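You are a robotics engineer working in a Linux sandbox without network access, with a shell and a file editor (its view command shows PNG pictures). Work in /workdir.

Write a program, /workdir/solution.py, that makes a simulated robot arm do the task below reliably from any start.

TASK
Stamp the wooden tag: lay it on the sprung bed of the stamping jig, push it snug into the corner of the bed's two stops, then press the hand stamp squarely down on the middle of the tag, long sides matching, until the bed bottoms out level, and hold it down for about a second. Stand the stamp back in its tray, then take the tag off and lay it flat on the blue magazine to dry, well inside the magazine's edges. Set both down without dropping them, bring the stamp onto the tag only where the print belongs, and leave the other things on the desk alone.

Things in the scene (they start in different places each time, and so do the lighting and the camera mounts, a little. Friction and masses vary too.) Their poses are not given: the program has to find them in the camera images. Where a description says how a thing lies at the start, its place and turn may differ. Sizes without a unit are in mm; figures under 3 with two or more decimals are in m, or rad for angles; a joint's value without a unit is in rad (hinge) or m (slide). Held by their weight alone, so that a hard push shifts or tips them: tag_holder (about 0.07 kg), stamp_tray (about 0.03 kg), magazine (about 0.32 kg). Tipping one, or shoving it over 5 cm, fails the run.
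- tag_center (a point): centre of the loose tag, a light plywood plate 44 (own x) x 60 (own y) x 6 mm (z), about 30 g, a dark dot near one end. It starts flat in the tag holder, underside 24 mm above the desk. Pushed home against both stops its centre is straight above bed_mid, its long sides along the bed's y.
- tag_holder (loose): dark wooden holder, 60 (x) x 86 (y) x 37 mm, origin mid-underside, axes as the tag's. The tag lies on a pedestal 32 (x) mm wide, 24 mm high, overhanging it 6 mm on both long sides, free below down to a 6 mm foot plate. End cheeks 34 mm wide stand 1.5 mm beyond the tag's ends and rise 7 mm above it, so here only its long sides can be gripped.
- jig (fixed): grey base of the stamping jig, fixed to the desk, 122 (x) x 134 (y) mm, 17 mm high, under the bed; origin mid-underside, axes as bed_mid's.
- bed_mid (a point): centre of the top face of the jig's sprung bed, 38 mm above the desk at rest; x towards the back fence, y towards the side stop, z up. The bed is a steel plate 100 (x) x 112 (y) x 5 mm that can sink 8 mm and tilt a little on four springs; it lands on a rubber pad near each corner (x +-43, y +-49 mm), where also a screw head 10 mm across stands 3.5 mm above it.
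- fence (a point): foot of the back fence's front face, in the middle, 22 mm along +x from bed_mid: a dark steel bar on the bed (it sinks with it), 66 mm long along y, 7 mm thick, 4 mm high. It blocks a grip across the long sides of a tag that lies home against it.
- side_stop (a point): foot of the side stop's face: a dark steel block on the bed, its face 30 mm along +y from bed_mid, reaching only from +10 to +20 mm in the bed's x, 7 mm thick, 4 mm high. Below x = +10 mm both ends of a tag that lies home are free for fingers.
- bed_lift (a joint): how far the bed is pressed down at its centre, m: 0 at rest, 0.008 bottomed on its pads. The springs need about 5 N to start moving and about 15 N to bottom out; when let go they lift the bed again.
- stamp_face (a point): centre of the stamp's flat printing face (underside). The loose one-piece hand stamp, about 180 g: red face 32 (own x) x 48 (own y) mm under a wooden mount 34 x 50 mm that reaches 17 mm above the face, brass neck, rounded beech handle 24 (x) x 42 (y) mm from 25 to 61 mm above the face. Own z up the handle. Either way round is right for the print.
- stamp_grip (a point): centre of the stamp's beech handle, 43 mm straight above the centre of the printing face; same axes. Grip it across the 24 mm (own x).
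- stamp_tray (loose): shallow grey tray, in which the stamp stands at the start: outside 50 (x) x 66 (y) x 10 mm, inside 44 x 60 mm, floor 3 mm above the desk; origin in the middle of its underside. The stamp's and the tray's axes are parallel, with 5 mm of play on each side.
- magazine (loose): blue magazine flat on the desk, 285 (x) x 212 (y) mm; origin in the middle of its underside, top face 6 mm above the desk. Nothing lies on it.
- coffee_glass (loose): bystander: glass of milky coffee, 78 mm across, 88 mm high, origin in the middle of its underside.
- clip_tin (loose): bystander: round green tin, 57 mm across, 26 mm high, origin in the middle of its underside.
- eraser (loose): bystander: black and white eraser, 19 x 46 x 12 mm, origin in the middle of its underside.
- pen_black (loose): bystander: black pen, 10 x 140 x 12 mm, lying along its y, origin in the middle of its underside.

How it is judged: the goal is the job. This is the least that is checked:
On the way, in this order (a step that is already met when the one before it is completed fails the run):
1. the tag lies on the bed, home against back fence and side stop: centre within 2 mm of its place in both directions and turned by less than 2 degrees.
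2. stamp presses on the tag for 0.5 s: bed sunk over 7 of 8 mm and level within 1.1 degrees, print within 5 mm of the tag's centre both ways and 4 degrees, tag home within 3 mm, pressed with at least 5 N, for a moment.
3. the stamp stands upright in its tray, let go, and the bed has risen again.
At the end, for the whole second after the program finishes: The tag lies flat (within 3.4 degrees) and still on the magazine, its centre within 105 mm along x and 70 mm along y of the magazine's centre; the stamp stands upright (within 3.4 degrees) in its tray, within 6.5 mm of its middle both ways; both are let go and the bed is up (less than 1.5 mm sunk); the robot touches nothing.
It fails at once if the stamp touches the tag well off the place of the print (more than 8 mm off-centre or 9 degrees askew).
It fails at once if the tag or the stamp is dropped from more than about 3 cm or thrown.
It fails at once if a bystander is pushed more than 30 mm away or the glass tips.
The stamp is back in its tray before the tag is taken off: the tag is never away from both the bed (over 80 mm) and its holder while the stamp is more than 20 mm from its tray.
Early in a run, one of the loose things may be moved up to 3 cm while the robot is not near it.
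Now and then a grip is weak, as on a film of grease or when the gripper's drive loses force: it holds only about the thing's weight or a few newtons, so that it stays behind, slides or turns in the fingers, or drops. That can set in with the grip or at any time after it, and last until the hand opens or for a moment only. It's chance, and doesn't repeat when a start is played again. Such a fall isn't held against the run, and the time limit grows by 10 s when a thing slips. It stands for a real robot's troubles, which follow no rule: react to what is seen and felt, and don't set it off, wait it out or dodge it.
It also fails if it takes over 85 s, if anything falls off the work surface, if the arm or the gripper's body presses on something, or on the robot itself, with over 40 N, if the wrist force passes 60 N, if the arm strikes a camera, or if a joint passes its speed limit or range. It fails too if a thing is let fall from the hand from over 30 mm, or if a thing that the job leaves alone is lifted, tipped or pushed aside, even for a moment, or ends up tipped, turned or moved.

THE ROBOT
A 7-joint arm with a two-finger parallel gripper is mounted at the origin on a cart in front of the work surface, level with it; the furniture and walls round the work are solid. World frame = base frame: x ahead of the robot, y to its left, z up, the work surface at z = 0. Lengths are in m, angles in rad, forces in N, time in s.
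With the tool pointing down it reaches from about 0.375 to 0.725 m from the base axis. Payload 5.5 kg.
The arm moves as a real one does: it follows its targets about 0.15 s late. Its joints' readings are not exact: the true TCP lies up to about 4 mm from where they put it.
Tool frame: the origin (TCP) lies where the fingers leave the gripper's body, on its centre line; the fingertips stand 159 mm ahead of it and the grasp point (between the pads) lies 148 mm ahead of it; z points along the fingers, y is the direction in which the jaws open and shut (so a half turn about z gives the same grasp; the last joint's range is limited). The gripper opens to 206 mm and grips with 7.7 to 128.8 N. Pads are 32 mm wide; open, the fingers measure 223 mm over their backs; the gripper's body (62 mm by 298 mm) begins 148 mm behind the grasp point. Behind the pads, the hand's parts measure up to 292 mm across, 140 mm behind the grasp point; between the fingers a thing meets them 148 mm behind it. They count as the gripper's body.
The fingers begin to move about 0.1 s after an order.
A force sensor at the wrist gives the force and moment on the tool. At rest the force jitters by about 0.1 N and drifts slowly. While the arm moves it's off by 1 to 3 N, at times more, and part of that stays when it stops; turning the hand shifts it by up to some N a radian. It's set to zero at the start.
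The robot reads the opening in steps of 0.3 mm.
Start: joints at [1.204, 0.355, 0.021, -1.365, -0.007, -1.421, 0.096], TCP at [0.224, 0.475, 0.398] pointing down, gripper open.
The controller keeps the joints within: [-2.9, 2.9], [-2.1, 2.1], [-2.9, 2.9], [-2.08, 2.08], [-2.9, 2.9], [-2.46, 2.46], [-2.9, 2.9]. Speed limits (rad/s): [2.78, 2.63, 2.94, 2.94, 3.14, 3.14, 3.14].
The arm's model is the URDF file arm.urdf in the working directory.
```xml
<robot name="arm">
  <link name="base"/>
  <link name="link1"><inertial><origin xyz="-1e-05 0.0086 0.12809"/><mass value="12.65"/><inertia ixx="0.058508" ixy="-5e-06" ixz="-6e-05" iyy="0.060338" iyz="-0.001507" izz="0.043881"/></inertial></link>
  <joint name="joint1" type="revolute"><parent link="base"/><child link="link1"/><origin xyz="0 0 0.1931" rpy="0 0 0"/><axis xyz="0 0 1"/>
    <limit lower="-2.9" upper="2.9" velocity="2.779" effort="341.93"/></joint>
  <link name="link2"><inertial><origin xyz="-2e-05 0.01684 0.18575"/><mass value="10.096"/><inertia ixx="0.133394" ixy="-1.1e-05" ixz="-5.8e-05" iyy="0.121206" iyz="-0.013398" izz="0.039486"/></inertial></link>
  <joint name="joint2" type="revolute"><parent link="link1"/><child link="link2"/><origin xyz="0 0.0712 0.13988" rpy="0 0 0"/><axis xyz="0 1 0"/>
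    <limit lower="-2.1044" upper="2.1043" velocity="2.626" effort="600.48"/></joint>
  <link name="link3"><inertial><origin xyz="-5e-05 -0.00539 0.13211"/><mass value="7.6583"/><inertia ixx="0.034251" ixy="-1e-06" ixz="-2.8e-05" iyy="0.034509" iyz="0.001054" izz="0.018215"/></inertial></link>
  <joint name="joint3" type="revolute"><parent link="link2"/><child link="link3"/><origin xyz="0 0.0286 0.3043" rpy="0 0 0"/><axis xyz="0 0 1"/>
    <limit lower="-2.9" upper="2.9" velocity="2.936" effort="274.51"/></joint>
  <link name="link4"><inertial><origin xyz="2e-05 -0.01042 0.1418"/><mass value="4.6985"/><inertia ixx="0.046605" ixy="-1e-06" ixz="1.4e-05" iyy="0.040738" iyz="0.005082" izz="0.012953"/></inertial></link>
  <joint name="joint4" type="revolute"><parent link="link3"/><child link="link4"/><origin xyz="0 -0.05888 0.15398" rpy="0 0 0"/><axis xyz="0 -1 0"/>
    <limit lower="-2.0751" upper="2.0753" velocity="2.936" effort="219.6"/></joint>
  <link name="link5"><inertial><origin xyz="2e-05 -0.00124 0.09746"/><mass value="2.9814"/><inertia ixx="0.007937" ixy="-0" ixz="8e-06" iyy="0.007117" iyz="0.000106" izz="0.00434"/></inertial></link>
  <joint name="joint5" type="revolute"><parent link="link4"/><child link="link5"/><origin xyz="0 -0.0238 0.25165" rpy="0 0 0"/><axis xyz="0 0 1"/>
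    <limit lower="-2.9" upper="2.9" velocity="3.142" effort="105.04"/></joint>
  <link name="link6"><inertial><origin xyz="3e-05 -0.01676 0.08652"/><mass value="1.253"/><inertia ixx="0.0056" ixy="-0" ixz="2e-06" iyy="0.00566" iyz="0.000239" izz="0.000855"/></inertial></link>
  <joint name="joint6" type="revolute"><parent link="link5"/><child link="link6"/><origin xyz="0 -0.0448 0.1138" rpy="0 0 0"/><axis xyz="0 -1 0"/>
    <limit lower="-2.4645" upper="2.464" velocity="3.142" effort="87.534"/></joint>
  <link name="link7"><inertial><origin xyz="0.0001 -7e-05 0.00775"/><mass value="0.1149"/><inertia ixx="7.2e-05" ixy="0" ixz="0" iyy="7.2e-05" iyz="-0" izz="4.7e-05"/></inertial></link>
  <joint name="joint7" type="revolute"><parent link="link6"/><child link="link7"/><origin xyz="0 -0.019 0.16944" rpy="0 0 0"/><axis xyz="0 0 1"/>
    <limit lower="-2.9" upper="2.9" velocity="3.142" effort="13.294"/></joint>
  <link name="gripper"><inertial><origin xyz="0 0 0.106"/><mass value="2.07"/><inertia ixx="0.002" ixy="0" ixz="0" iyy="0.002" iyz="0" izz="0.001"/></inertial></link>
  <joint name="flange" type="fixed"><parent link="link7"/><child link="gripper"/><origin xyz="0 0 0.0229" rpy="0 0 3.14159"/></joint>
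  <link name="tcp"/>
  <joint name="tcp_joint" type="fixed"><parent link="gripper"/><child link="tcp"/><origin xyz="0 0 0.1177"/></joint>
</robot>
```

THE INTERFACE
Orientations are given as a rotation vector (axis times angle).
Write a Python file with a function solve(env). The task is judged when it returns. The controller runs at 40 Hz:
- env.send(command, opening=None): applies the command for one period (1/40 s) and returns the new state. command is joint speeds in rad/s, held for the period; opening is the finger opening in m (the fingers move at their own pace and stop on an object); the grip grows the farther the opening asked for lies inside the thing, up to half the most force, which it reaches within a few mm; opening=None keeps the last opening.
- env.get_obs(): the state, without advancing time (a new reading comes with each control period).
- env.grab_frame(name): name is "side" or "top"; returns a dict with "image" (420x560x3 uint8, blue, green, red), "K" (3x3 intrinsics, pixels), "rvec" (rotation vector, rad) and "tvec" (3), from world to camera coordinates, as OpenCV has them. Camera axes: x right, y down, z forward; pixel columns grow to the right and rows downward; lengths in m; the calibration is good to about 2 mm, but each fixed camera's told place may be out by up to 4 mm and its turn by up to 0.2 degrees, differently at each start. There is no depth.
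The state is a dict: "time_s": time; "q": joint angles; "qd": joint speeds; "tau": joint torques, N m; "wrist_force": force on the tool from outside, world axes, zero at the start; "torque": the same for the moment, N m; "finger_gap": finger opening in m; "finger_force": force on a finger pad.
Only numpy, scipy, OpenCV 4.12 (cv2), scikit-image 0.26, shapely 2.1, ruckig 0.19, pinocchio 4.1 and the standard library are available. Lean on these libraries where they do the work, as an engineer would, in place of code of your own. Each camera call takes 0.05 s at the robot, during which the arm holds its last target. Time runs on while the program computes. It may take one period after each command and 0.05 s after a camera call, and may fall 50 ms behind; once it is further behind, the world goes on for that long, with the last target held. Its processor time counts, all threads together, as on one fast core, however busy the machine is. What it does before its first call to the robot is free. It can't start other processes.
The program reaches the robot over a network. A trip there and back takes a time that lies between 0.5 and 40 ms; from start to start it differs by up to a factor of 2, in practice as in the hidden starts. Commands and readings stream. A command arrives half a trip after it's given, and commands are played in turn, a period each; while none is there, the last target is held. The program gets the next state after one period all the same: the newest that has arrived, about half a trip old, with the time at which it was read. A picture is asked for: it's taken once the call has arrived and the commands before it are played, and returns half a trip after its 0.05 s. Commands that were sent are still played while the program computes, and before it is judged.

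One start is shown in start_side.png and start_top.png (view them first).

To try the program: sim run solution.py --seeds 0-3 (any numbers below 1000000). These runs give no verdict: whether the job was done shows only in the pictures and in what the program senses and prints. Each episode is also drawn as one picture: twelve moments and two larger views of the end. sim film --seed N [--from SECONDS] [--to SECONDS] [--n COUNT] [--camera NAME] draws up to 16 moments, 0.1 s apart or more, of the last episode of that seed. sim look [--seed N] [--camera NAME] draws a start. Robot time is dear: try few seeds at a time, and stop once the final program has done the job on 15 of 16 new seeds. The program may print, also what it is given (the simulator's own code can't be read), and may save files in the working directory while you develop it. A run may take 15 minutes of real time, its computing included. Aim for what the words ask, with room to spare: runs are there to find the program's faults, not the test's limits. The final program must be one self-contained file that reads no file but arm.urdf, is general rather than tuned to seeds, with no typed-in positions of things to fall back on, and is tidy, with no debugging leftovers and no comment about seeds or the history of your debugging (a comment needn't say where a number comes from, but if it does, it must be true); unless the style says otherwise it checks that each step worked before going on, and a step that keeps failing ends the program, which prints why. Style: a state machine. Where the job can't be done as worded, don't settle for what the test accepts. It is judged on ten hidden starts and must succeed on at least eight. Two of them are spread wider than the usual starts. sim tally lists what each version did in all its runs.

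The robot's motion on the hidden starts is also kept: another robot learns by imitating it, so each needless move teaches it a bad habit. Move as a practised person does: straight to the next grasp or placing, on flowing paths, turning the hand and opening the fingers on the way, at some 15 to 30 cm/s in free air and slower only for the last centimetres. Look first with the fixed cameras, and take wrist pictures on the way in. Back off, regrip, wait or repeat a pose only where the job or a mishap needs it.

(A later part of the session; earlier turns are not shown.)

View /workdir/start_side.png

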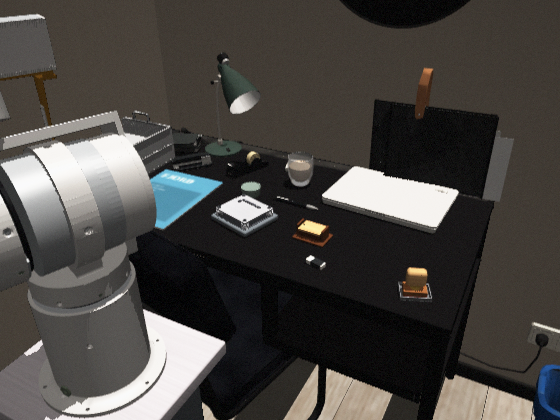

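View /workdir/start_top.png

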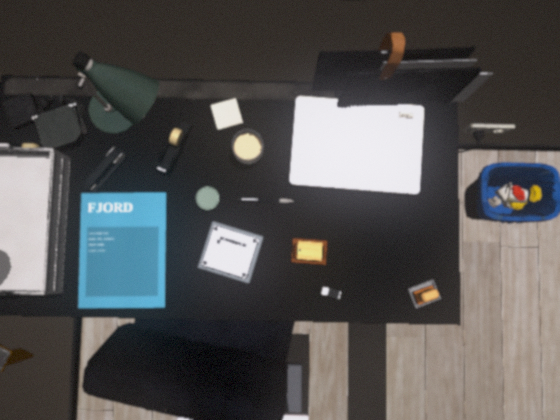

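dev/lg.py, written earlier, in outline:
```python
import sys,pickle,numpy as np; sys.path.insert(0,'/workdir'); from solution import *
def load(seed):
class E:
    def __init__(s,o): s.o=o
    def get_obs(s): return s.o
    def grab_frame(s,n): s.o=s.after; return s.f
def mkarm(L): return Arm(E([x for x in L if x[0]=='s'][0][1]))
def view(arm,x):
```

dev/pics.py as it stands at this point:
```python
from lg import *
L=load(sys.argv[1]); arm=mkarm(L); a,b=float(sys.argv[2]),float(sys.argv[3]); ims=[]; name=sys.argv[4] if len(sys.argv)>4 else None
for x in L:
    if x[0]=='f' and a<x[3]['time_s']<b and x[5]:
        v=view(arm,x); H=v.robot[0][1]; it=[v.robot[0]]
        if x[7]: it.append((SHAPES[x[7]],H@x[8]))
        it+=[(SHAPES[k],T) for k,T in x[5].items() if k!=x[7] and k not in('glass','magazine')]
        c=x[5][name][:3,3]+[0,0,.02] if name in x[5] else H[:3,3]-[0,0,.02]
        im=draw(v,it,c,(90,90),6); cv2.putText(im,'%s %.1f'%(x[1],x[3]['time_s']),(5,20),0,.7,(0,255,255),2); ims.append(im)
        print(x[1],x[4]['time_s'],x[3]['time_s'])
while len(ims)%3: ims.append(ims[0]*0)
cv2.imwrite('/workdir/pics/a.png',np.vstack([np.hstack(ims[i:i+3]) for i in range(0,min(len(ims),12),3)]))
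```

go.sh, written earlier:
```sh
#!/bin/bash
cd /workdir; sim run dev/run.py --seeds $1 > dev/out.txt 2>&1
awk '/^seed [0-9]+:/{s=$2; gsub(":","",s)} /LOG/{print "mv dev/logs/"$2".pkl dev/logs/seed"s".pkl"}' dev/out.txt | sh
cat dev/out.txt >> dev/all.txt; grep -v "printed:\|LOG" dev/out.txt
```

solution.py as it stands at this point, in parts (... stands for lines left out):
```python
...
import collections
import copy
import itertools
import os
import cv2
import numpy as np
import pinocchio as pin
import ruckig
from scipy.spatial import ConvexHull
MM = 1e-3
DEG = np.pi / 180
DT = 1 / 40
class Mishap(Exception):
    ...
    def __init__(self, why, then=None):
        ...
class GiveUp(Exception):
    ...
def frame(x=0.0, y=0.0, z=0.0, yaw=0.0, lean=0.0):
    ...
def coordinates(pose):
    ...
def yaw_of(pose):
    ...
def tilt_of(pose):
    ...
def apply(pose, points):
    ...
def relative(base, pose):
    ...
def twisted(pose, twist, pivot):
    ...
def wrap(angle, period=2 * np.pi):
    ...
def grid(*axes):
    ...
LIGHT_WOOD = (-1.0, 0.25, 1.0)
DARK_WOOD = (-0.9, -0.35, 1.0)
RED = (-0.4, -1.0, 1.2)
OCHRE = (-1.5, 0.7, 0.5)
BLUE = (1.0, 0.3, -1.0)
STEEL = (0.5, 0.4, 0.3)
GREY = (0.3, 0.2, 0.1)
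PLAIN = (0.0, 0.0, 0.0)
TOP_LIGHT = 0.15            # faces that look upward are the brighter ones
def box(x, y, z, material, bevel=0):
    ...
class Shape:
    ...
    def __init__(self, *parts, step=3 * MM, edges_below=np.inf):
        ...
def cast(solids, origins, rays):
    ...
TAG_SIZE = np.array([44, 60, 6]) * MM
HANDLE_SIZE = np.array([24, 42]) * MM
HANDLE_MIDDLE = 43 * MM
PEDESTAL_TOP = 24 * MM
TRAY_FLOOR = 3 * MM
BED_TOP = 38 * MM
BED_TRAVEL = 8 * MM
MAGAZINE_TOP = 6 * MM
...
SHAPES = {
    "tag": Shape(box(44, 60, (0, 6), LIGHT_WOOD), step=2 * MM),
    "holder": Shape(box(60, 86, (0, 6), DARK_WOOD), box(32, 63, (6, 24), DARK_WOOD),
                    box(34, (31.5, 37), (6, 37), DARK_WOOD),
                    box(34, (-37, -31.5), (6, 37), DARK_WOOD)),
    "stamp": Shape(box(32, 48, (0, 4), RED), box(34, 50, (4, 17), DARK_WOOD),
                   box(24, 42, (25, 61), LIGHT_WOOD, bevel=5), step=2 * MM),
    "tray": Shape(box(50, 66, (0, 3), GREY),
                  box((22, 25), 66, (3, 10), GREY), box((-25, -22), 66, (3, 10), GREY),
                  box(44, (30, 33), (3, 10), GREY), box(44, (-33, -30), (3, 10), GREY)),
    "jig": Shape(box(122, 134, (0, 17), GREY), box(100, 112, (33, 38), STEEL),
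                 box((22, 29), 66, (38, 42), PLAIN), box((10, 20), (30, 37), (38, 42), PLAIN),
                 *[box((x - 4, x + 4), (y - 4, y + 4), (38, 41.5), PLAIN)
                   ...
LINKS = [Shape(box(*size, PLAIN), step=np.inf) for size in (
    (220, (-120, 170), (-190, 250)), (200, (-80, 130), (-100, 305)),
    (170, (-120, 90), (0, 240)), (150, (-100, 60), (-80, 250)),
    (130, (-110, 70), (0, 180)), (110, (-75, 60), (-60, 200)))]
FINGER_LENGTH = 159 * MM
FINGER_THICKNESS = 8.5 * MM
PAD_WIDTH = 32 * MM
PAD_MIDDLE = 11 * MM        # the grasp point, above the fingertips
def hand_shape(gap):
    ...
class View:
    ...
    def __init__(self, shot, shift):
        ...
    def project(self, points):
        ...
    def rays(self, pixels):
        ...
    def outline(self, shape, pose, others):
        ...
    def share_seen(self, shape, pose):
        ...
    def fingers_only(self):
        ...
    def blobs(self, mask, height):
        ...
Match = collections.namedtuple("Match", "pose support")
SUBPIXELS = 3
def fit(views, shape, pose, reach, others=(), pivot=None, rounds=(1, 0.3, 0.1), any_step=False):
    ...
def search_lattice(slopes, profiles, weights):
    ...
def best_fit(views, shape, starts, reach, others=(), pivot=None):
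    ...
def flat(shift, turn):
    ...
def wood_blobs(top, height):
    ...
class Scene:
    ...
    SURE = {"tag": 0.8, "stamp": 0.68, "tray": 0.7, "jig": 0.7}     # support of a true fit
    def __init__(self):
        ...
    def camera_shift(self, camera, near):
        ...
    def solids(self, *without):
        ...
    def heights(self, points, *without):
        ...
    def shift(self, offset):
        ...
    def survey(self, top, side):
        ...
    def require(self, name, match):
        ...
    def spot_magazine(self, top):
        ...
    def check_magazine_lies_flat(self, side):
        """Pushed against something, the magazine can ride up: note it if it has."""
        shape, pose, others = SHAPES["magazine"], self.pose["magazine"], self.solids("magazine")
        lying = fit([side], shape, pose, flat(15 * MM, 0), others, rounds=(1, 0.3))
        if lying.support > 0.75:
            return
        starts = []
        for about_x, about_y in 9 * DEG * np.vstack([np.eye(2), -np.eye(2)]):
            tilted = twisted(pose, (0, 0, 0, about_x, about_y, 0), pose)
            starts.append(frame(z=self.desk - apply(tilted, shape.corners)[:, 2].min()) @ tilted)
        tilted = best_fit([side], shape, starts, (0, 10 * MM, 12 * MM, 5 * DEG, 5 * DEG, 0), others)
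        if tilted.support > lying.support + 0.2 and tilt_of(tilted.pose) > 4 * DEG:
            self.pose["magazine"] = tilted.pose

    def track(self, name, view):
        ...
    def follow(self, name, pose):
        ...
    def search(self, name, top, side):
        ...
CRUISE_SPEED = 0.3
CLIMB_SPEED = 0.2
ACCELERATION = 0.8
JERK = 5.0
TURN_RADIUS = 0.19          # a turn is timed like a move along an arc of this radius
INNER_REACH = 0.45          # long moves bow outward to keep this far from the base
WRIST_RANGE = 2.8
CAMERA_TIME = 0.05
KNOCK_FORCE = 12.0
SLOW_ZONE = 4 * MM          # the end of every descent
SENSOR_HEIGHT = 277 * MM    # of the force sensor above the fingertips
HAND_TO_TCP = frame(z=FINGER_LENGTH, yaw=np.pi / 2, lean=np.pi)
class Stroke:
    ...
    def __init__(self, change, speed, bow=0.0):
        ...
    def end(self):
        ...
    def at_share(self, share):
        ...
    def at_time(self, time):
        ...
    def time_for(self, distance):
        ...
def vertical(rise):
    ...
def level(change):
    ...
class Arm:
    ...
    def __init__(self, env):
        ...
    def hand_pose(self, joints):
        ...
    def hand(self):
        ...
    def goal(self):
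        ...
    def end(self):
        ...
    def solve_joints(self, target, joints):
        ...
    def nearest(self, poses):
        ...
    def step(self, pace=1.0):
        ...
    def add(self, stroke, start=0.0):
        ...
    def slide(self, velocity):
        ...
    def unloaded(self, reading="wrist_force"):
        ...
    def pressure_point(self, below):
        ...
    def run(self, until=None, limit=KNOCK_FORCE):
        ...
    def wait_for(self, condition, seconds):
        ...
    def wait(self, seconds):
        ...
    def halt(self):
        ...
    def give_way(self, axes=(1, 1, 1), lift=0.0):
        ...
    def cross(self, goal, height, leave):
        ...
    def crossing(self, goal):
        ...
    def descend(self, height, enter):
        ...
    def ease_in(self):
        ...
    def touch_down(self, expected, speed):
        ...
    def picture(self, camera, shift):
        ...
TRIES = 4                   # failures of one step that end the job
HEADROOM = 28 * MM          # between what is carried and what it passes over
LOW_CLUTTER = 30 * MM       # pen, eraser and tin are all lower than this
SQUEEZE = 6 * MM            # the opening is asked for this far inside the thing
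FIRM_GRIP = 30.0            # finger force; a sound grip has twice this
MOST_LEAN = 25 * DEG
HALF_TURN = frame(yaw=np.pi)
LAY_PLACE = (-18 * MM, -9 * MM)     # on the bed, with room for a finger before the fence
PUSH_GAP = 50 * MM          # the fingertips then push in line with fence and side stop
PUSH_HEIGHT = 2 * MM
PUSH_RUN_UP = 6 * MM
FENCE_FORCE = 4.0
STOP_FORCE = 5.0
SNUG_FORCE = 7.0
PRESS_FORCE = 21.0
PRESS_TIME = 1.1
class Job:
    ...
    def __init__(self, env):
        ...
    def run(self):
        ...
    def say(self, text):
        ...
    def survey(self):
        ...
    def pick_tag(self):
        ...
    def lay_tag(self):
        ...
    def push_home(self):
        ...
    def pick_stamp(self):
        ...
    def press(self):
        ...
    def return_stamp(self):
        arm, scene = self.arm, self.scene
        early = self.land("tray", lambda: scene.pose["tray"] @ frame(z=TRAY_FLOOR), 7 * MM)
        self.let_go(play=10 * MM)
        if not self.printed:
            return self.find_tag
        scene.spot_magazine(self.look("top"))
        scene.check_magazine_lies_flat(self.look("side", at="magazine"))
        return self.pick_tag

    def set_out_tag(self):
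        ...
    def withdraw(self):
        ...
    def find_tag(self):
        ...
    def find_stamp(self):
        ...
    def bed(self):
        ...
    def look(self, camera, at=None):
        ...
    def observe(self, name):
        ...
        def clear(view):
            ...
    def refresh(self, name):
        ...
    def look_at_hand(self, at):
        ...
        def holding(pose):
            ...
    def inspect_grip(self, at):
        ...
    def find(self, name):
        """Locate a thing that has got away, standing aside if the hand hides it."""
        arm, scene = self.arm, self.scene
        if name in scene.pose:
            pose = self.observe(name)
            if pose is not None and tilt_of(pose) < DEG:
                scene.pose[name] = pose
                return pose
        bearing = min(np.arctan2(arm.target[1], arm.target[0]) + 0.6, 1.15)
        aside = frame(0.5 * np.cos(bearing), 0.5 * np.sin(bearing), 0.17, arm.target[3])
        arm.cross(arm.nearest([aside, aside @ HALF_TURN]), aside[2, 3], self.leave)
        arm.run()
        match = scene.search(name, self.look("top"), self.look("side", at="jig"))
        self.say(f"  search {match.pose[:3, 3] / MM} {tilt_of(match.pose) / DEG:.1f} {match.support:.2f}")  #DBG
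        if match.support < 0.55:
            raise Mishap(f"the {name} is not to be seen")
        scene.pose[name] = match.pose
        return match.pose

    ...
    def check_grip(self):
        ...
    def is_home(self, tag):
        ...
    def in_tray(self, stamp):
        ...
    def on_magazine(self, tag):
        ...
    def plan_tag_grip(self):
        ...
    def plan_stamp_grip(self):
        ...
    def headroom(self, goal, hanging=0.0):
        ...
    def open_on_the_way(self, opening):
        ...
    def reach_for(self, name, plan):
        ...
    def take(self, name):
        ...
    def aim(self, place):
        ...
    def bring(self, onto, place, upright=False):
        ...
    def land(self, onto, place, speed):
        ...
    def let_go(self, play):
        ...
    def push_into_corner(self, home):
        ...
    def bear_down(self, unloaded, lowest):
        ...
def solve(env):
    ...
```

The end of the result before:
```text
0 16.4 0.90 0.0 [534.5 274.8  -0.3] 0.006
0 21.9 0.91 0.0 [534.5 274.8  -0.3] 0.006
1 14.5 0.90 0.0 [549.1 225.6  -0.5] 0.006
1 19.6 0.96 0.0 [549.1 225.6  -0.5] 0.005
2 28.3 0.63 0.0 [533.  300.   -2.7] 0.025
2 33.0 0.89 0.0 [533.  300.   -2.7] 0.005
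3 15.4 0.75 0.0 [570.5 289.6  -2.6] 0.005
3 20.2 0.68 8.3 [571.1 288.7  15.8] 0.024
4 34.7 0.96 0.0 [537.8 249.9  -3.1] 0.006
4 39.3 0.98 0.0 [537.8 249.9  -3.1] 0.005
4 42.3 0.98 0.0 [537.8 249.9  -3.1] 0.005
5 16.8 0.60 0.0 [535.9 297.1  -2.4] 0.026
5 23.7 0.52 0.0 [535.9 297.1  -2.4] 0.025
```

```bash
cd /workdir && python3 - <<'E'
exec(open('dev/ed.py').read())
rep('''        if lying.support > 0.75:
            return
''','''        if lying.support > 0.85:
            return
''')
rep("lying.support + 0.2 and","lying.support + 0.12 and")
rep('''        early = self.land("tray", lambda''','''        self.land("tray", lambda''')
rep('''        arm, scene = self.arm, self.scene
        self.land("tray"''','''        scene = self.scene
        self.land("tray"''')
save()
E
cd dev; python3 - <<'E'
from lg import *
for seed in range(6):
    L=load(seed); arm=mkarm(L)
    for x in [x for x in L if x[0]=='f' and x[1]=='side' and x[5]]:
        v=view(arm,x); sc=Scene(); sc.pose={k:T.copy() for k,T in x[5].items()}
        sc.pose['magazine']=[x for x in L if x[0]=='f'][-1][5]['magazine']
        if v.robot[0][1][1,3]<-.1:
            sc.check_magazine_lies_flat(v)
            print(seed,'%.1f'%(tilt_of(sc.pose['magazine'])/DEG),end='; ')
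E
cd ..; dev/go.sh 6-9
```

```text
0 0.0; 0 0.0; 0 0.0; 0 0.0; 1 0.0; 1 0.0; 1 0.0; 1 0.0; 1 0.0; 1 0.0; 2 0.0; 2 0.0; 2 0.0; 2 0.0; 2 0.0; 2 0.0; 2 0.0; 2 0.0; 2 0.0; 2 0.0; 3 8.5; 3 7.9; 3 8.0; 3 8.3; 3 8.3; 3 8.1; 4 0.0; 4 0.0; 4 0.0; 4 0.0; 4 0.0; 4 0.0; 4 0.0; 4 0.0; 5 0.0; 5 0.0; 5 0.0; seed 6: ran (30.38 s, 0.2 s of it while the program computed)
  peaks (forces smoothed over 0.04 s; joint_speed as a share of its limit): {'wrist_N': 25.5, 'joint_speed': 0.64}
      0.0 s  survey
      0.1 s  pick_tag
      3.5 s    fingers [-2.5 -2.1] 0.69
      3.5 s    seen [ 0.2 -0.1] -0.4 1.00
      4.5 s    gap 43.5 64 err [0.9 0.4 0.8]
      4.5 s  lay_tag
      5.6 s    fingers [-0.5  1.2] 0.69
      5.6 s    slip [ 1.4 -1.3] -0.6 0.98
      5.6 s    along 1.4 up -1.1 grip z 1.4
      6.6 s    miss -0.2 at [ 0.8 -1. ] point [10.4 17. ]
      6.7 s  push_home
     10.4 s    force [ 7.7 13.1] -5.6
     10.5 s    stops felt [3.  1.1] mm
     10.5 s  pick_stamp
     11.9 s    fingers [-3.3 -0.2] 0.80
     11.9 s    seen [0.3 0. ] 0.2 0.88
     12.9 s    tag off [0.2 0.2] -0.4 1.00
     13.2 s    gap 23.8 64 err [ 0.4 -0.6  0.8]
     13.2 s  press
     14.8 s    fingers [-2.8 -1.7] 0.76
     14.8 s    slip [ 0.2 -0.2] -0.4 0.78
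     14.8 s    along 0.1 up -0.2 grip z -32.8
     15.6 s    miss -0.5 at [ 1.  -0.5]
     17.8 s    pressed with 26 N, 7.7 mm deep
     17.9 s    tray [ 0.1 -0.4] 0.91
     18.3 s  return_stamp
     19.7 s    fingers [0.5 0.3] 0.72
     19.7 s    slip [0.9 1.9] -1.6 0.80
     19.7 s    along 0.0 up 1.9 grip z -32.8
     21.2 s    miss -0.1 at [ 0.6 -0.2] point [-5.6  2.6]
     21.7 s  pick_tag
     23.5 s    fingers [3.  0.2] 0.89
     23.5 s    seen [-1.7  0.3] -0.5 0.99
     24.2 s    stamp off [3.7 0.2] 0.89
     24.5 s    gap 59.0 64 err [ 0.9 -0.3  0.8]
     24.5 s  set_out_tag
     26.4 s    fingers [-2.3 -5.2] 0.61
     26.4 s    slip [-2.8 -2.9] 1.9 0.98
     26.4 s    along -3.3 up -2.6 grip z -1.5
     27.6 s    miss 0.4 at [-0.1  0.6] point [ 4.4 16.4]
     28.1 s  withdraw
     29.1 s    tag on magazine [22.4  1.5] 0.98
     29.1 s  done
seed 7: stopped at 33.05 s: the arm or the gripper's body pressed on something with over 40 N (arm wrist1 on wall_shelf_c6) (33.05 s, 0.57 s of it while the program computed)
  peaks (forces smoothed over 0.04 s; joint_speed as a share of its limit): {'wrist_N': 33.87, 'joint_speed': 0.66}
      0.0 s  survey
      0.1 s  pick_tag
      3.1 s    fingers [-1.2 -4.9] 0.89
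      3.1 s    seen [-0.8 -5. ] 1.0 0.97
      4.1 s    gap 43.5 64 err [1.  0.4 0.8]
      4.1 s  lay_tag
      5.1 s    fingers [-1.1  0.8] 0.93
      5.1 s    slip [ 7.1 -1.2] -0.8 0.97
      5.1 s    along 7.2 up -1.1 grip z 1.4
      6.1 s    miss -0.2 at [ 1.  -0.2] point [ 9.7 13. ]
      6.2 s  push_home
     10.0 s    force [ 9.5 14.6] -3.6
     10.1 s    stops felt [2.7 2.7] mm
     10.1 s  pick_stamp
     11.4 s    fingers [-4.7 -1.4] 0.79
     11.4 s    seen [0.1 0. ] 0.5 0.84
     12.4 s    tag off [0.4 0.1] -0.1 1.00
     12.6 s    gap 23.8 64 err [ 0.8 -0.7  0.8]
     12.6 s  press
     14.0 s    fingers [-3.8 -2.6] 0.96
     14.0 s    slip [-0.6 -0. ] 1.0 0.62
     14.0 s    along -0.1 up -0.2 grip z -32.8
     15.0 s    miss -0.3 at [ 1.4 -0.1]
     17.2 s    pressed with 26 N, 7.8 mm deep
     17.2 s    tray [-0.5 -0.2] 0.89
     17.6 s  return_stamp
     18.9 s    fingers [-4.5 -0. ] 0.65
     18.9 s    slip [ 2.3 -0.4] -0.9 0.67
     18.9 s    along 2.1 up -0.3 grip z -32.8
     20.5 s    miss -0.0 at [ 0.6 -0.4] point [2.8 2.6]
     21.1 s  pick_tag
     22.9 s    fingers [-2.8 -2.1] 0.95
     22.9 s    seen [-3.2 -0.6] -2.5 0.94
     23.6 s    stamp off [ 3.  -1.4] 0.78
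     23.9 s    gap 59.0 64 err [ 1.1 -0.4  0.9]
     23.9 s  set_out_tag
     25.7 s    fingers [-1.1 -3.1] 0.82
     25.7 s    slip [-2.8  3.4] -15.7 0.98
     25.7 s    the tag has shifted in the fingers
     26.4 s    fingers [ 0.9 -1.5] 0.89
     26.4 s    slip [-0.8  0.2] 1.3 0.99
     26.4 s    along -0.4 up 0.7 grip z -0.4
     32.4 s    miss 2.1 at [-0.8  0.5] point [45.4  6.4]
     32.5 s  withdraw
seed 8: stopped at 21.34 s: the force at the wrist passed 60 N (21.34 s, 0.36 s of it while the program computed)
  peaks (forces smoothed over 0.04 s; joint_speed as a share of its limit): {'wrist_N': 70.63, 'joint_speed': 0.42}
      0.0 s  survey
      0.1 s  pick_tag
      2.9 s    fingers [ 0.6 -4.8] 0.95
      2.9 s    seen [-0.8 -0.3] 0.9 0.99
      3.8 s    gap 43.5 64 err [1.  0.6 0.9]
      3.8 s  lay_tag
      4.9 s    fingers [-1.1  1.7] 0.80
      4.9 s    slip [ 2.4 -1.7] -2.0 0.98
      4.9 s    along 2.6 up -1.2 grip z 1.3
      5.9 s    miss -0.4 at [ 0.9 -0.6] point [ 25.7 -25.3]
      6.0 s  push_home
      9.9 s    force [10.7 15.9] -5.7
     10.0 s    stops felt [3.8 1.6] mm
     10.0 s  pick_stamp
     12.0 s    fingers [-2.5 -1.3] 1.00
     12.0 s    seen [-0.4  0.1] -0.6 0.77
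     13.0 s    tag off [0.1 0.1] -0.6 0.89
     13.2 s    gap 23.8 64 err [ 0.4 -0.5  0.7]
     13.2 s  press
     15.3 s    fingers [-2.1  0.1] 0.67
     15.3 s    slip [0.2 0.3] 0.5 0.78
     15.3 s    along 0.2 up 0.4 grip z -32.7
     16.2 s    miss -0.6 at [ 1.3 -0.4]
     18.3 s    pressed with 27 N, 7.6 mm deep
     18.4 s    tray [-0.3 -0.2] 0.90
     18.8 s  return_stamp
     20.8 s    fingers [10.1  0.9] 0.70
     20.8 s    slip [-0.1  9.5] 0.5 0.78
     20.8 s    along 0.1 up 9.6 grip z -32.7
seed 9: ran (32.37 s, 0.23 s of it while the program computed)
  peaks (forces smoothed over 0.04 s; joint_speed as a share of its limit): {'wrist_N': 23.72, 'joint_speed': 0.62}
      0.0 s  survey
      0.1 s  pick_tag
      2.9 s    fingers [-5.2 -6.2] 0.95
      2.9 s    seen [-0.5 -0.3] 0.7 1.00
      3.8 s    gap 43.5 64 err [1.3 0.4 0.9]
      3.8 s  lay_tag
      4.9 s    fingers [-2.8  0.4] 0.93
      4.9 s    slip [ 1.3 -1.5] -1.1 0.98
      4.9 s    along 1.5 up -1.2 grip z 1.3
      5.9 s    miss -0.4 at [ 1.3 -0.2] point [ 52.1 -25.9]
      6.0 s  push_home
     10.5 s    force [ 7.3 15.6] -4.6
     10.6 s    stops felt [3.9 3.2] mm
     10.6 s  pick_stamp
     12.7 s    fingers [-1.5 -0.5] 0.67
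     12.7 s    seen [0.  0.2] 0.6 0.88
     13.6 s    tag off [-0.8 -0.1] -0.9 0.96
     13.9 s    gap 23.8 64 err [ 0.5 -0.5  0.7]
     13.9 s  press
     16.0 s    fingers [-3.3 -2. ] 0.92
     16.0 s    slip [-0.3 -5. ] -0.7 0.73
     16.0 s    along -0.9 up -4.9 grip z -32.7
     16.9 s    miss -0.8 at [ 1.2 -0.4]
     19.1 s    pressed with 26 N, 7.9 mm deep
     19.1 s    tray [ 0.1 -1.6] 0.91
     19.5 s  return_stamp
     21.6 s    fingers [0. 0.] 0.00
     23.1 s    miss -0.5 at [ 0.5 -0.3] point [ -1.6 -10.7]
     23.7 s  pick_tag
     25.9 s    fingers [-2.9 -1.3] 0.93
     25.9 s    seen [-2.1 -0. ] -0.8 1.00
     26.6 s    stamp off [ 3.6 -0.2] 0.88
     26.9 s    gap 59.0 64 err [ 0.7 -0.5  0.7]
     26.9 s  set_out_tag
     28.4 s    fingers [-3.8 -2. ] 0.65
     28.4 s    slip [ 4.  -2.2] -3.6 0.90
     28.4 s    along 4.5 up -1.0 grip z -1.4
     29.6 s    miss 0.4 at [-0.2  0.6] point [-2.6 16.1]
     30.1 s  withdraw
     31.1 s    tag on magazine [24.9  1.3] 1.00
     31.1 s  done
seed 6 drawn, picture: /workdir/pics/film_31_6.png
seed 7 drawn, picture: /workdir/pics/film_31_7.png
seed 8 drawn, picture: /workdir/pics/film_31_8.png
seed 9 drawn, picture: /workdir/pics/film_31_9.png
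4 run
```

View /workdir/pics/film_31_7.png

```bash
cd /workdir/dev; python3 lg.py 7 23.8 33.2 6; python3 lg.py 6 7.6 10.8 3 jig; python3 pics.py 7 22 27
```

View /workdir/pics/a.png

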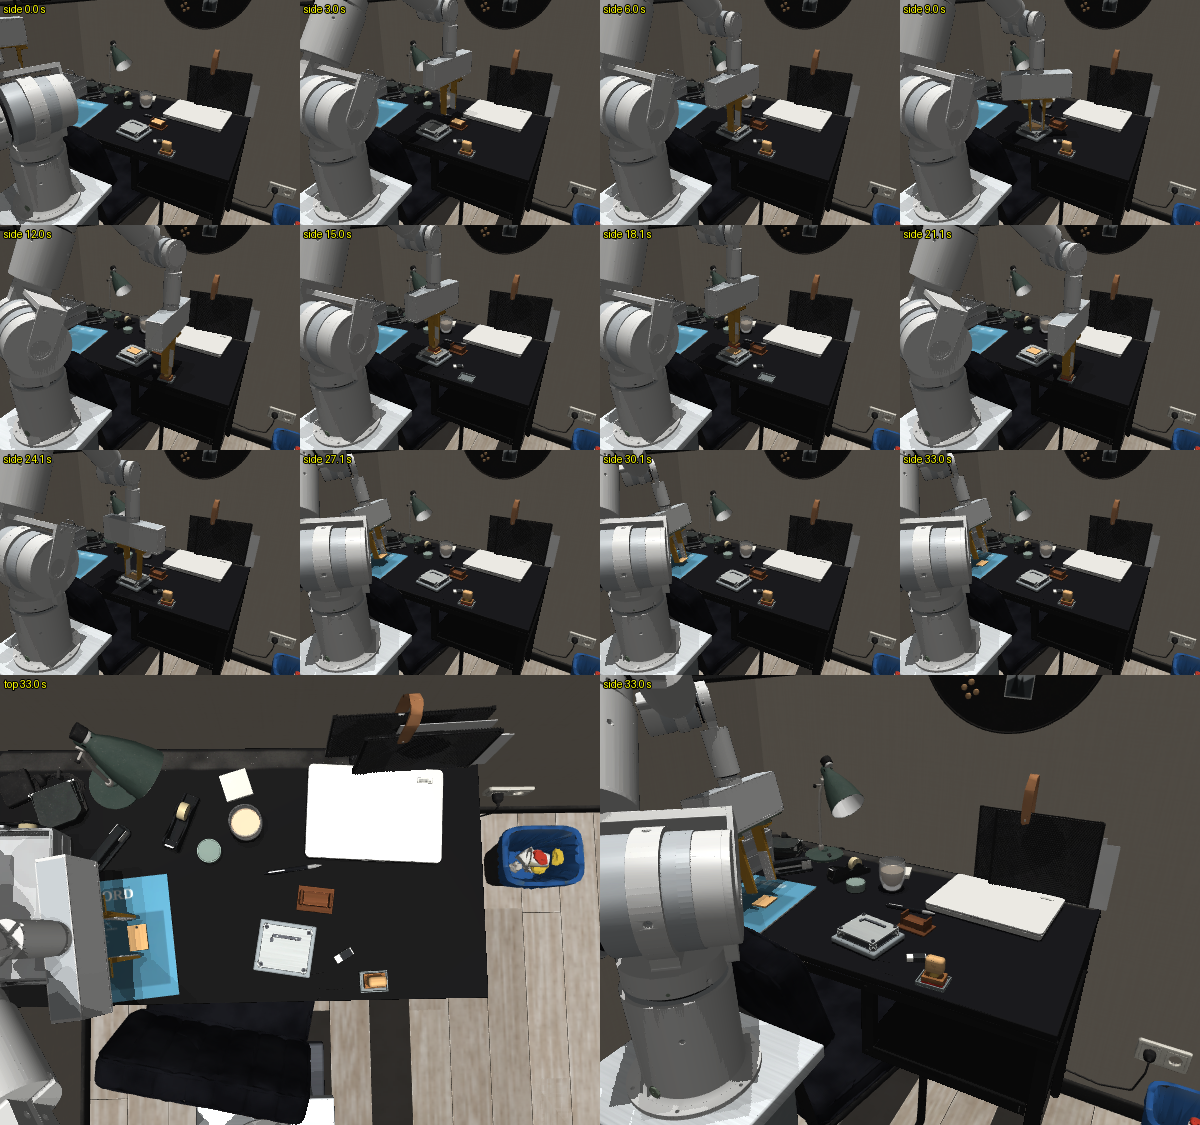

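```text
    ##   gap 59.0 64 err [ 1.1 -0.4  0.9]
    ## set_out_tag
23.950 cmd [489.3 -54.6  38.6] act [490.3 -55.   39.3] -99.2 F [-0.6 -3.   4.6] gap 59.0 64
24.100 cmd [489.3 -54.6  44.9] act [490.3 -55.   39.3] -99.2 F [-0.6 -3.   4.7] gap 59.0 64
24.250 cmd [489.3 -54.4  60.6] act [485.5 -54.6  41.8] -99.2 F [-1.1 -2.5 -2. ] gap 59.0 64
24.400 cmd [490.1 -47.2  70.6] act [487.8 -54.1  58.7] -99.5 F [-0.7 -3.2  0.4] gap 59.0 64
24.550 cmd [492.9 -23.1  71.3] act [494.2 -46.   72. ] -101.7 F [-0.3 -4.2  1.1] gap 59.8 4
24.700 cmd [497.5  17.1  71.3] act [495.7 -21.4  73.6] -107.3 F [-1.8 -5.1 -0.3] gap 58.4 64
24.850 cmd [502.5  61.8  71.3] act [500.6  18.8  75.7] -115.4 F [-1.8 -2.4  0.6] gap 58.4 64
25.000 cmd [507.6 106.5  71.3] act [506.   64.7  76.1] -124.5 F [-0.6 -2.3 -1.6] gap 58.4 64
25.150 cmd [512.7 151.2  71.3] act [510.7 110.2  76. ] -133.9 F [-2.1 -2.6 -0.7] gap 58.4 64
25.300 cmd [517.8 195.9  71.3] act [515.5 155.5  76.1] -143.4 F [-1.3 -3.4 -0.2] gap 58.4 64
25.450 cmd [522.8 240.3  69.8] act [520.2 200.8  76.2] -152.9 F [-0.8 -3.8 -0.3] gap 58.4 64
25.600 cmd [526.9 276.4  56.2] act [525.8 245.8  74.3] -162.0 F [-1.8 -2.8  1.4] gap 58.4 64
    pic side 25.675 25.725
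    ##   fingers [-1.1 -3.1] 0.82
    ##   slip [-2.8  3.4] -15.7 0.98
    ##   the tag has shifted in the fingers
25.800 cmd [528.9 293.9  36. ] act [527.5 287.7  55. ] -170.2 F [-3.  -0.1 -0.5] gap 58.2 64
25.950 cmd [529.2 296.   31.3] act [526.5 296.7  40.3] -172.7 F [-3.6 -1.8 -1.6] gap 58.2 64
26.100 cmd [529.2 295.9  35.7] act [528.1 296.6  34.5] -173.4 F [-3.2 -4.  -1. ] gap 58.4 64
26.250 cmd [529.5 295.3  47. ] act [531.  293.1  39.1] -174.0 F [-3.  -4.8 -1.7] gap 58.2 64
    pic side 26.35 26.4
    ##   fingers [ 0.9 -1.5] 0.89
    ##   slip [-0.8  0.2] 1.3 0.99
    ##   along -0.4 up 0.7 grip z -0.4
26.450 cmd [529.8 294.8  48.5] act [534.2 295.8  50.3] -173.9 F [-4.1 -3.5 -0.6] gap 58.4 64
26.600 cmd [529.8 294.8  50.3] act [532.  300.7  49.1] -173.6 F [-3.  -0.5  0. ] gap 58.2 64
26.750 cmd [529.8 294.8  49.7] act [530.5 296.8  50.5] -173.8 F [-2.6 -2.5  0.3] gap 58.2 64
26.900 cmd [529.8 294.8  48.6] act [530.6 296.3  50.6] -173.9 F [-2.5 -2.3 -0. ] gap 58.2 64
27.050 cmd [529.8 294.8  47.6] act [530.8 296.1  50.7] -173.9 F [-2.5 -1.9 -0.1] gap 58.2 64
27.200 cmd [529.8 294.8  46.5] act [530.4 294.8  50.2] -174.0 F [-2.7 -2.5 -0. ] gap 58.2 64
27.350 cmd [529.8 294.8  45.5] act [529.6 293.6  48.2] -174.0 F [-2.7 -2.3 -0.2] gap 58.2 64
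27.500 cmd [529.8 294.8  44.4] act [530.  294.   46.2] -174.0 F [-2.9 -2.1 -0.2] gap 58.2 64
27.650 cmd [529.8 294.8  43.4] act [530.3 294.3  45. ] -174.0 F [-2.8 -2.3 -0.2] gap 58.2 64
27.800 cmd [529.8 294.8  42.3] act [530.4 294.4  43.9] -174.0 F [-2.7 -2.4  0.2] gap 58.2 64
27.950 cmd [529.8 294.8  41.3] act [530.5 294.5  42.8] -174.0 F [-2.6 -2.6 -0.1] gap 58.2 64
28.100 cmd [529.8 294.8  40.2] act [530.5 294.5  41.7] -174.0 F [-2.9 -2.4  0.2] gap 58.2 64
28.250 cmd [529.8 294.8  39.2] act [530.3 294.9  40.6] -173.9 F [-2.7 -1.9  0.1] gap 58.2 64
28.400 cmd [529.8 294.8  38.1] act [530.2 295.1  39.5] -173.9 F [-2.9 -2.3  0.1] gap 58.2 64
28.550 cmd [529.8 294.8  37.1] act [530.2 295.1  38.4] -173.9 F [-3.  -2.2  0.1] gap 58.2 64
28.700 cmd [529.8 294.8  36. ] act [530.2 295.1  37.4] -173.9 F [-2.8 -2.3 -0.3] gap 58.2 64
28.850 cmd [529.8 294.8  35. ] act [530.3 295.1  36.4] -173.9 F [-2.8 -2.  -0.1] gap 58.2 64
29.000 cmd [529.8 294.8  33.9] act [530.2 295.1  35.3] -173.9 F [-2.9 -2.4 -0. ] gap 58.2 64
29.150 cmd [529.8 294.8  32.9] act [530.2 295.2  34.2] -173.9 F [-2.7 -2.2 -0.1] gap 58.2 64
29.300 cmd [529.8 294.8  31.8] act [530.2 295.1  33.2] -173.9 F [-2.8 -2.1  0. ] gap 58.2 64
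29.450 cmd [529.8 294.8  30.8] act [530.2 295.1  32.1] -173.9 F [-2.6 -2.   0.1] gap 58.2 64
29.600 cmd [529.8 294.8  29.7] act [530.2 295.2  31.1] -173.9 F [-2.9 -2.3  0.2] gap 58.2 64
29.750 cmd [529.8 294.8  28.7] act [530.2 295.1  30. ] -173.9 F [-2.7 -2.3 -0.2] gap 58.2 64
29.900 cmd [529.8 294.8  27.6] act [530.2 295.2  29. ] -173.9 F [-2.8 -2.3 -0.3] gap 58.2 64
30.050 cmd [529.8 294.8  26.6] act [530.2 295.1  27.9] -173.9 F [-2.7 -2.   0.2] gap 58.2 64
30.200 cmd [529.8 294.8  25.5] act [530.2 295.1  26.8] -173.9 F [-2.9 -2.2  0.1] gap 58.2 64
30.350 cmd [529.8 294.8  24.5] act [530.2 295.2  25.8] -173.9 F [-2.9 -2.4 -0.1] gap 58.2 64
30.500 cmd [529.8 294.8  23.4] act [530.2 295.2  24.8] -173.9 F [-2.7 -2.3  0.1] gap 58.2 64
30.650 cmd [529.8 294.8  22.4] act [530.2 295.1  23.7] -173.9 F [-2.7 -2.  -0. ] gap 58.2 64
30.800 cmd [529.8 294.8  21.3] act [530.2 295.2  22.7] -173.9 F [-2.9 -2.3 -0. ] gap 58.2 64
30.950 cmd [529.8 294.8  20.3] act [530.2 295.2  21.6] -173.9 F [-2.8 -2.3 -0.2] gap 58.2 64
31.100 cmd [529.8 294.8  19.2] act [530.2 295.2  20.6] -173.9 F [-2.6 -2.4 -0.2] gap 58.2 64
31.250 cmd [529.8 294.8  18.2] act [530.2 295.2  19.5] -173.9 F [-2.8 -2.3  0. ] gap 58.2 64
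31.400 cmd [529.8 294.8  17.1] act [530.3 295.1  18.5] -173.9 F [-2.8 -2.1  0.3] gap 58.2 64
31.550 cmd [529.8 294.8  16.1] act [530.3 294.9  17.4] -173.9 F [-2.7 -2.2 -0.2] gap 58.2 64
31.700 cmd [529.8 294.8  15. ] act [530.4 294.9  16.4] -173.9 F [-2.9 -2.3  0.2] gap 58.2 64
31.850 cmd [529.8 294.8  14. ] act [530.3 294.9  15.3] -173.9 F [-2.8 -2.2 -0.1] gap 58.2 64
32.000 cmd [529.8 294.8  12.9] act [530.4 294.9  14.3] -173.9 F [-2.9 -2.2 -0.1] gap 58.2 64
32.150 cmd [529.8 294.8  11.9] act [530.4 295.   13.2] -173.9 F [-2.8 -2.2 -0.1] gap 58.2 64
32.300 cmd [529.8 294.8  10.8] act [530.4 294.9  12.2] -173.9 F [-3.8 -1.8  5.9] gap 58.4 64
    ##   miss 2.1 at [-0.8  0.5] point [45.4  6.4]
32.450 cmd [529.8 294.8  14.2] act [530.4 294.8  12. ] -173.9 F [-5.  -1.4  9.7] gap 58.4 64
    ## withdraw
32.600 cmd [529.8 294.8  15. ] act [530.4 294.8  12. ] -173.9 F [-2.7 -2.1  0.5] gap 77.6 0
32.750 cmd [529.8 294.8  26.6] act [528.8 293.2  12.7] -173.9 F [-2.4 -2.3 -0.9] gap 79.8 0
32.900 cmd [529.8 294.8  53.2] act [528.3 291.1  25.9] -173.9 F [-3.3 -2.  -1.8] gap 80.1 0
7.675 cmd [-35.3 -32.8  52.8] act [-26.5 -22.5  53.9] -25.1 F [ 0.5  0.1 -0.1] gap 50.1 0
7.750 cmd [-37.2 -35.4  52.7] act [-30.3 -26.3  53.8] -30.9 F [ 0.2 -0.4  0.2] gap 50.1 0
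7.825 cmd [-38.4 -37.2  51.6] act [-33.4 -29.6  53.8] -35.9 F [-0.6 -0.2  0.1] gap 50.1 0
7.900 cmd [-39.1 -38.1  48.6] act [-35.1 -32.4  53.5] -39.7 F [ 0.1 -0.7  0.9] gap 50.1 0
7.975 cmd [-39.3 -38.3  45.3] act [-35.6 -34.4  52.7] -42.2 F [ 0.2 -1.   0.2] gap 50.1 0
8.050 cmd [-39.3 -38.3  43.6] act [-35.4 -35.6  51.5] -43.6 F [ 0.7 -0.7 -0.2] gap 50.1 0
8.125 cmd [-39.3 -38.3  42.1] act [-35.3 -36.3  49.8] -44.3 F [ 0.7 -0.5  0.8] gap 50.1 0
8.200 cmd [-39.3 -38.3  40.6] act [-36.1 -36.7  47.3] -44.6 F [ 0.6 -0.6  0.2] gap 50.1 0
8.275 cmd [-39.3 -38.3  39.8] act [-37.2 -37.1  44.5] -44.7 F [ 0.8 -0.3 -0.2] gap 50.1 0
8.350 cmd [-39.3 -38.3  39.8] act [-38.  -37.6  42.2] -44.9 F [ 0.6 -0.7 -0. ] gap 50.1 0
8.425 cmd [-37.8 -36.8  39.8] act [-38.6 -37.9  40.8] -44.9 F [ 0.5 -0.2 -0.1] gap 50.1 0
8.500 cmd [-34.5 -34.2  39.8] act [-38.8 -37.8  40.2] -45.0 F [ 0.5 -0.4  0.3] gap 50.1 0
8.575 cmd [-31.2 -31.6  39.8] act [-39.  -37.6  39.5] -45.3 F [-0.3 -0.7  0.1] gap 50.1 0
8.650 cmd [-27.8 -29.4  39.8] act [-36.8 -36.3  38.8] -45.4 F [-0.3 -1.   0.2] gap 50.1 0
8.725 cmd [-24.5 -28.   39.8] act [-31.5 -34.3  39.1] -45.3 F [ 0.6 -0.8  0.3] gap 50.1 0
8.800 cmd [-21.8 -27.2  39.8] act [-26.7 -31.6  39.6] -45.2 F [ 0.9 -0.4 -0.1] gap 50.1 0
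8.875 cmd [-19.9 -26.7  39.8] act [-22.6 -29.3  40.1] -45.1 F [ 1.  -0.4  0.3] gap 50.1 0
8.950 cmd [-18.5 -26.4  39.8] act [-19.8 -27.8  40.1] -45.0 F [0.7 0.  0.2] gap 50.1 0
9.025 cmd [-17.4 -26.2  39.8] act [-18.4 -26.9  40. ] -45.0 F [ 1.1 -0.2  0.4] gap 50.1 0
9.100 cmd [-16.7 -26.1  39.8] act [-17.6 -26.4  39.9] -45.0 F [ 0.7 -0.4  0.2] gap 50.1 0
9.175 cmd [-15.9 -26.   39.8] act [-16.9 -26.2  39.9] -45.0 F [ 0.6 -0.6  0.2] gap 50.1 0
9.250 cmd [-15.2 -25.9  39.8] act [-16.2 -26.2  40. ] -45.0 F [ 0.4 -0.8  0. ] gap 50.1 0
9.325 cmd [-14.4 -25.9  39.8] act [-15.4 -26.1  40.1] -45.0 F [ 0.9 -0.7 -0.1] gap 50.1 0
9.400 cmd [-13.7 -25.9  39.8] act [-14.7 -26.1  40.1] -45.0 F [ 0.7 -0.8 -0.2] gap 50.1 0
9.475 cmd [-12.9 -25.9  39.8] act [-13.8 -26.   40.2] -45.0 F [ 0.5 -0.6 -0.2] gap 50.1 0
9.550 cmd [-12.2 -25.9  39.8] act [-13.2 -25.9  40.1] -45.0 F [-1.3 -1.   0.3] gap 50.1 1
9.625 cmd [-11.4 -25.9  39.8] act [-12.9 -25.8  40. ] -45.0 F [-3.4 -1.8  1.3] gap 50.1 2
9.700 cmd [-12.9 -25.6  39.8] act [-12.7 -25.7  39.9] -45.0 F [-5.8 -2.3  2.5] gap 50.1 3
9.775 cmd [-12.9 -24.8  39.8] act [-12.7 -25.7  39.8] -45.0 F [-6.  -2.2  2.6] gap 50.1 3
9.850 cmd [-12.9 -24.1  39.8] act [-12.6 -25.6  39.9] -45.0 F [-6.9 -3.3  2.9] gap 50.1 4
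9.925 cmd [-12.9 -23.3  39.8] act [-12.5 -25.1  39.8] -45.0 F [-8.9 -3.5  3.6] gap 50.1 5
10.000 cmd [-12.9 -22.6  39.8] act [-12.3 -24.5  39.8] -45.0 F [-11.1  -4.2   4.3] gap 50.1 6
10.075 cmd [-12.9 -21.8  39.8] act [-12.2 -23.8  39.7] -45.0 F [-10.9  -4.    5. ] gap 50.1 6
10.150 cmd [-12.9 -21.1  39.8] act [-12.5 -23.1  39.5] -45.0 F [-9.3 -8.1  5.2] gap 50.1 5
10.225 cmd [-12.9 -20.3  39.8] act [-12.7 -22.4  39.3] -45.0 F [-9.7 -9.4  5.6] gap 50.1 6
10.300 cmd [-12.9 -19.6  39.8] act [-12.9 -21.7  39.1] -45.0 F [ -9.1 -12.3   5.4] gap 50.1 6
10.375 cmd [-12.9 -18.8  39.8] act [-13.1 -21.2  39. ] -45.1 F [ -7.1 -13.8   5.6] gap 50.1 7
    ##   force [ 7.7 13.1] -5.6
    pic top 10.425 10.475
    ##   stops felt [3.  1.1] mm
    ## pick_stamp
10.500 cmd [-13.2 -21.2  39.8] act [-13.2 -20.8  38.9] -45.1 F [ 1.9 -1.8 -0. ] gap 51.8 1
10.575 cmd [-13.7 -21.8  39.8] act [-13.2 -20.8  38.9] -45.1 F [ 0.7 -0.6  0.3] gap 59.8 0
10.650 cmd [-15.1 -23.2  39.8] act [-13.3 -20.8  38.8] -45.1 F [ 0.7 -1.   0.2] gap 61.5 0
10.725 cmd [-16.1 -24.1  40.6] act [-13.4 -20.7  38.6] -44.9 F [ 1.  -0.7 -0.1] gap 61.8 0
side 22.825 22.875
top 23.55 23.6
side 25.675 25.725
side 26.35 26.4
```

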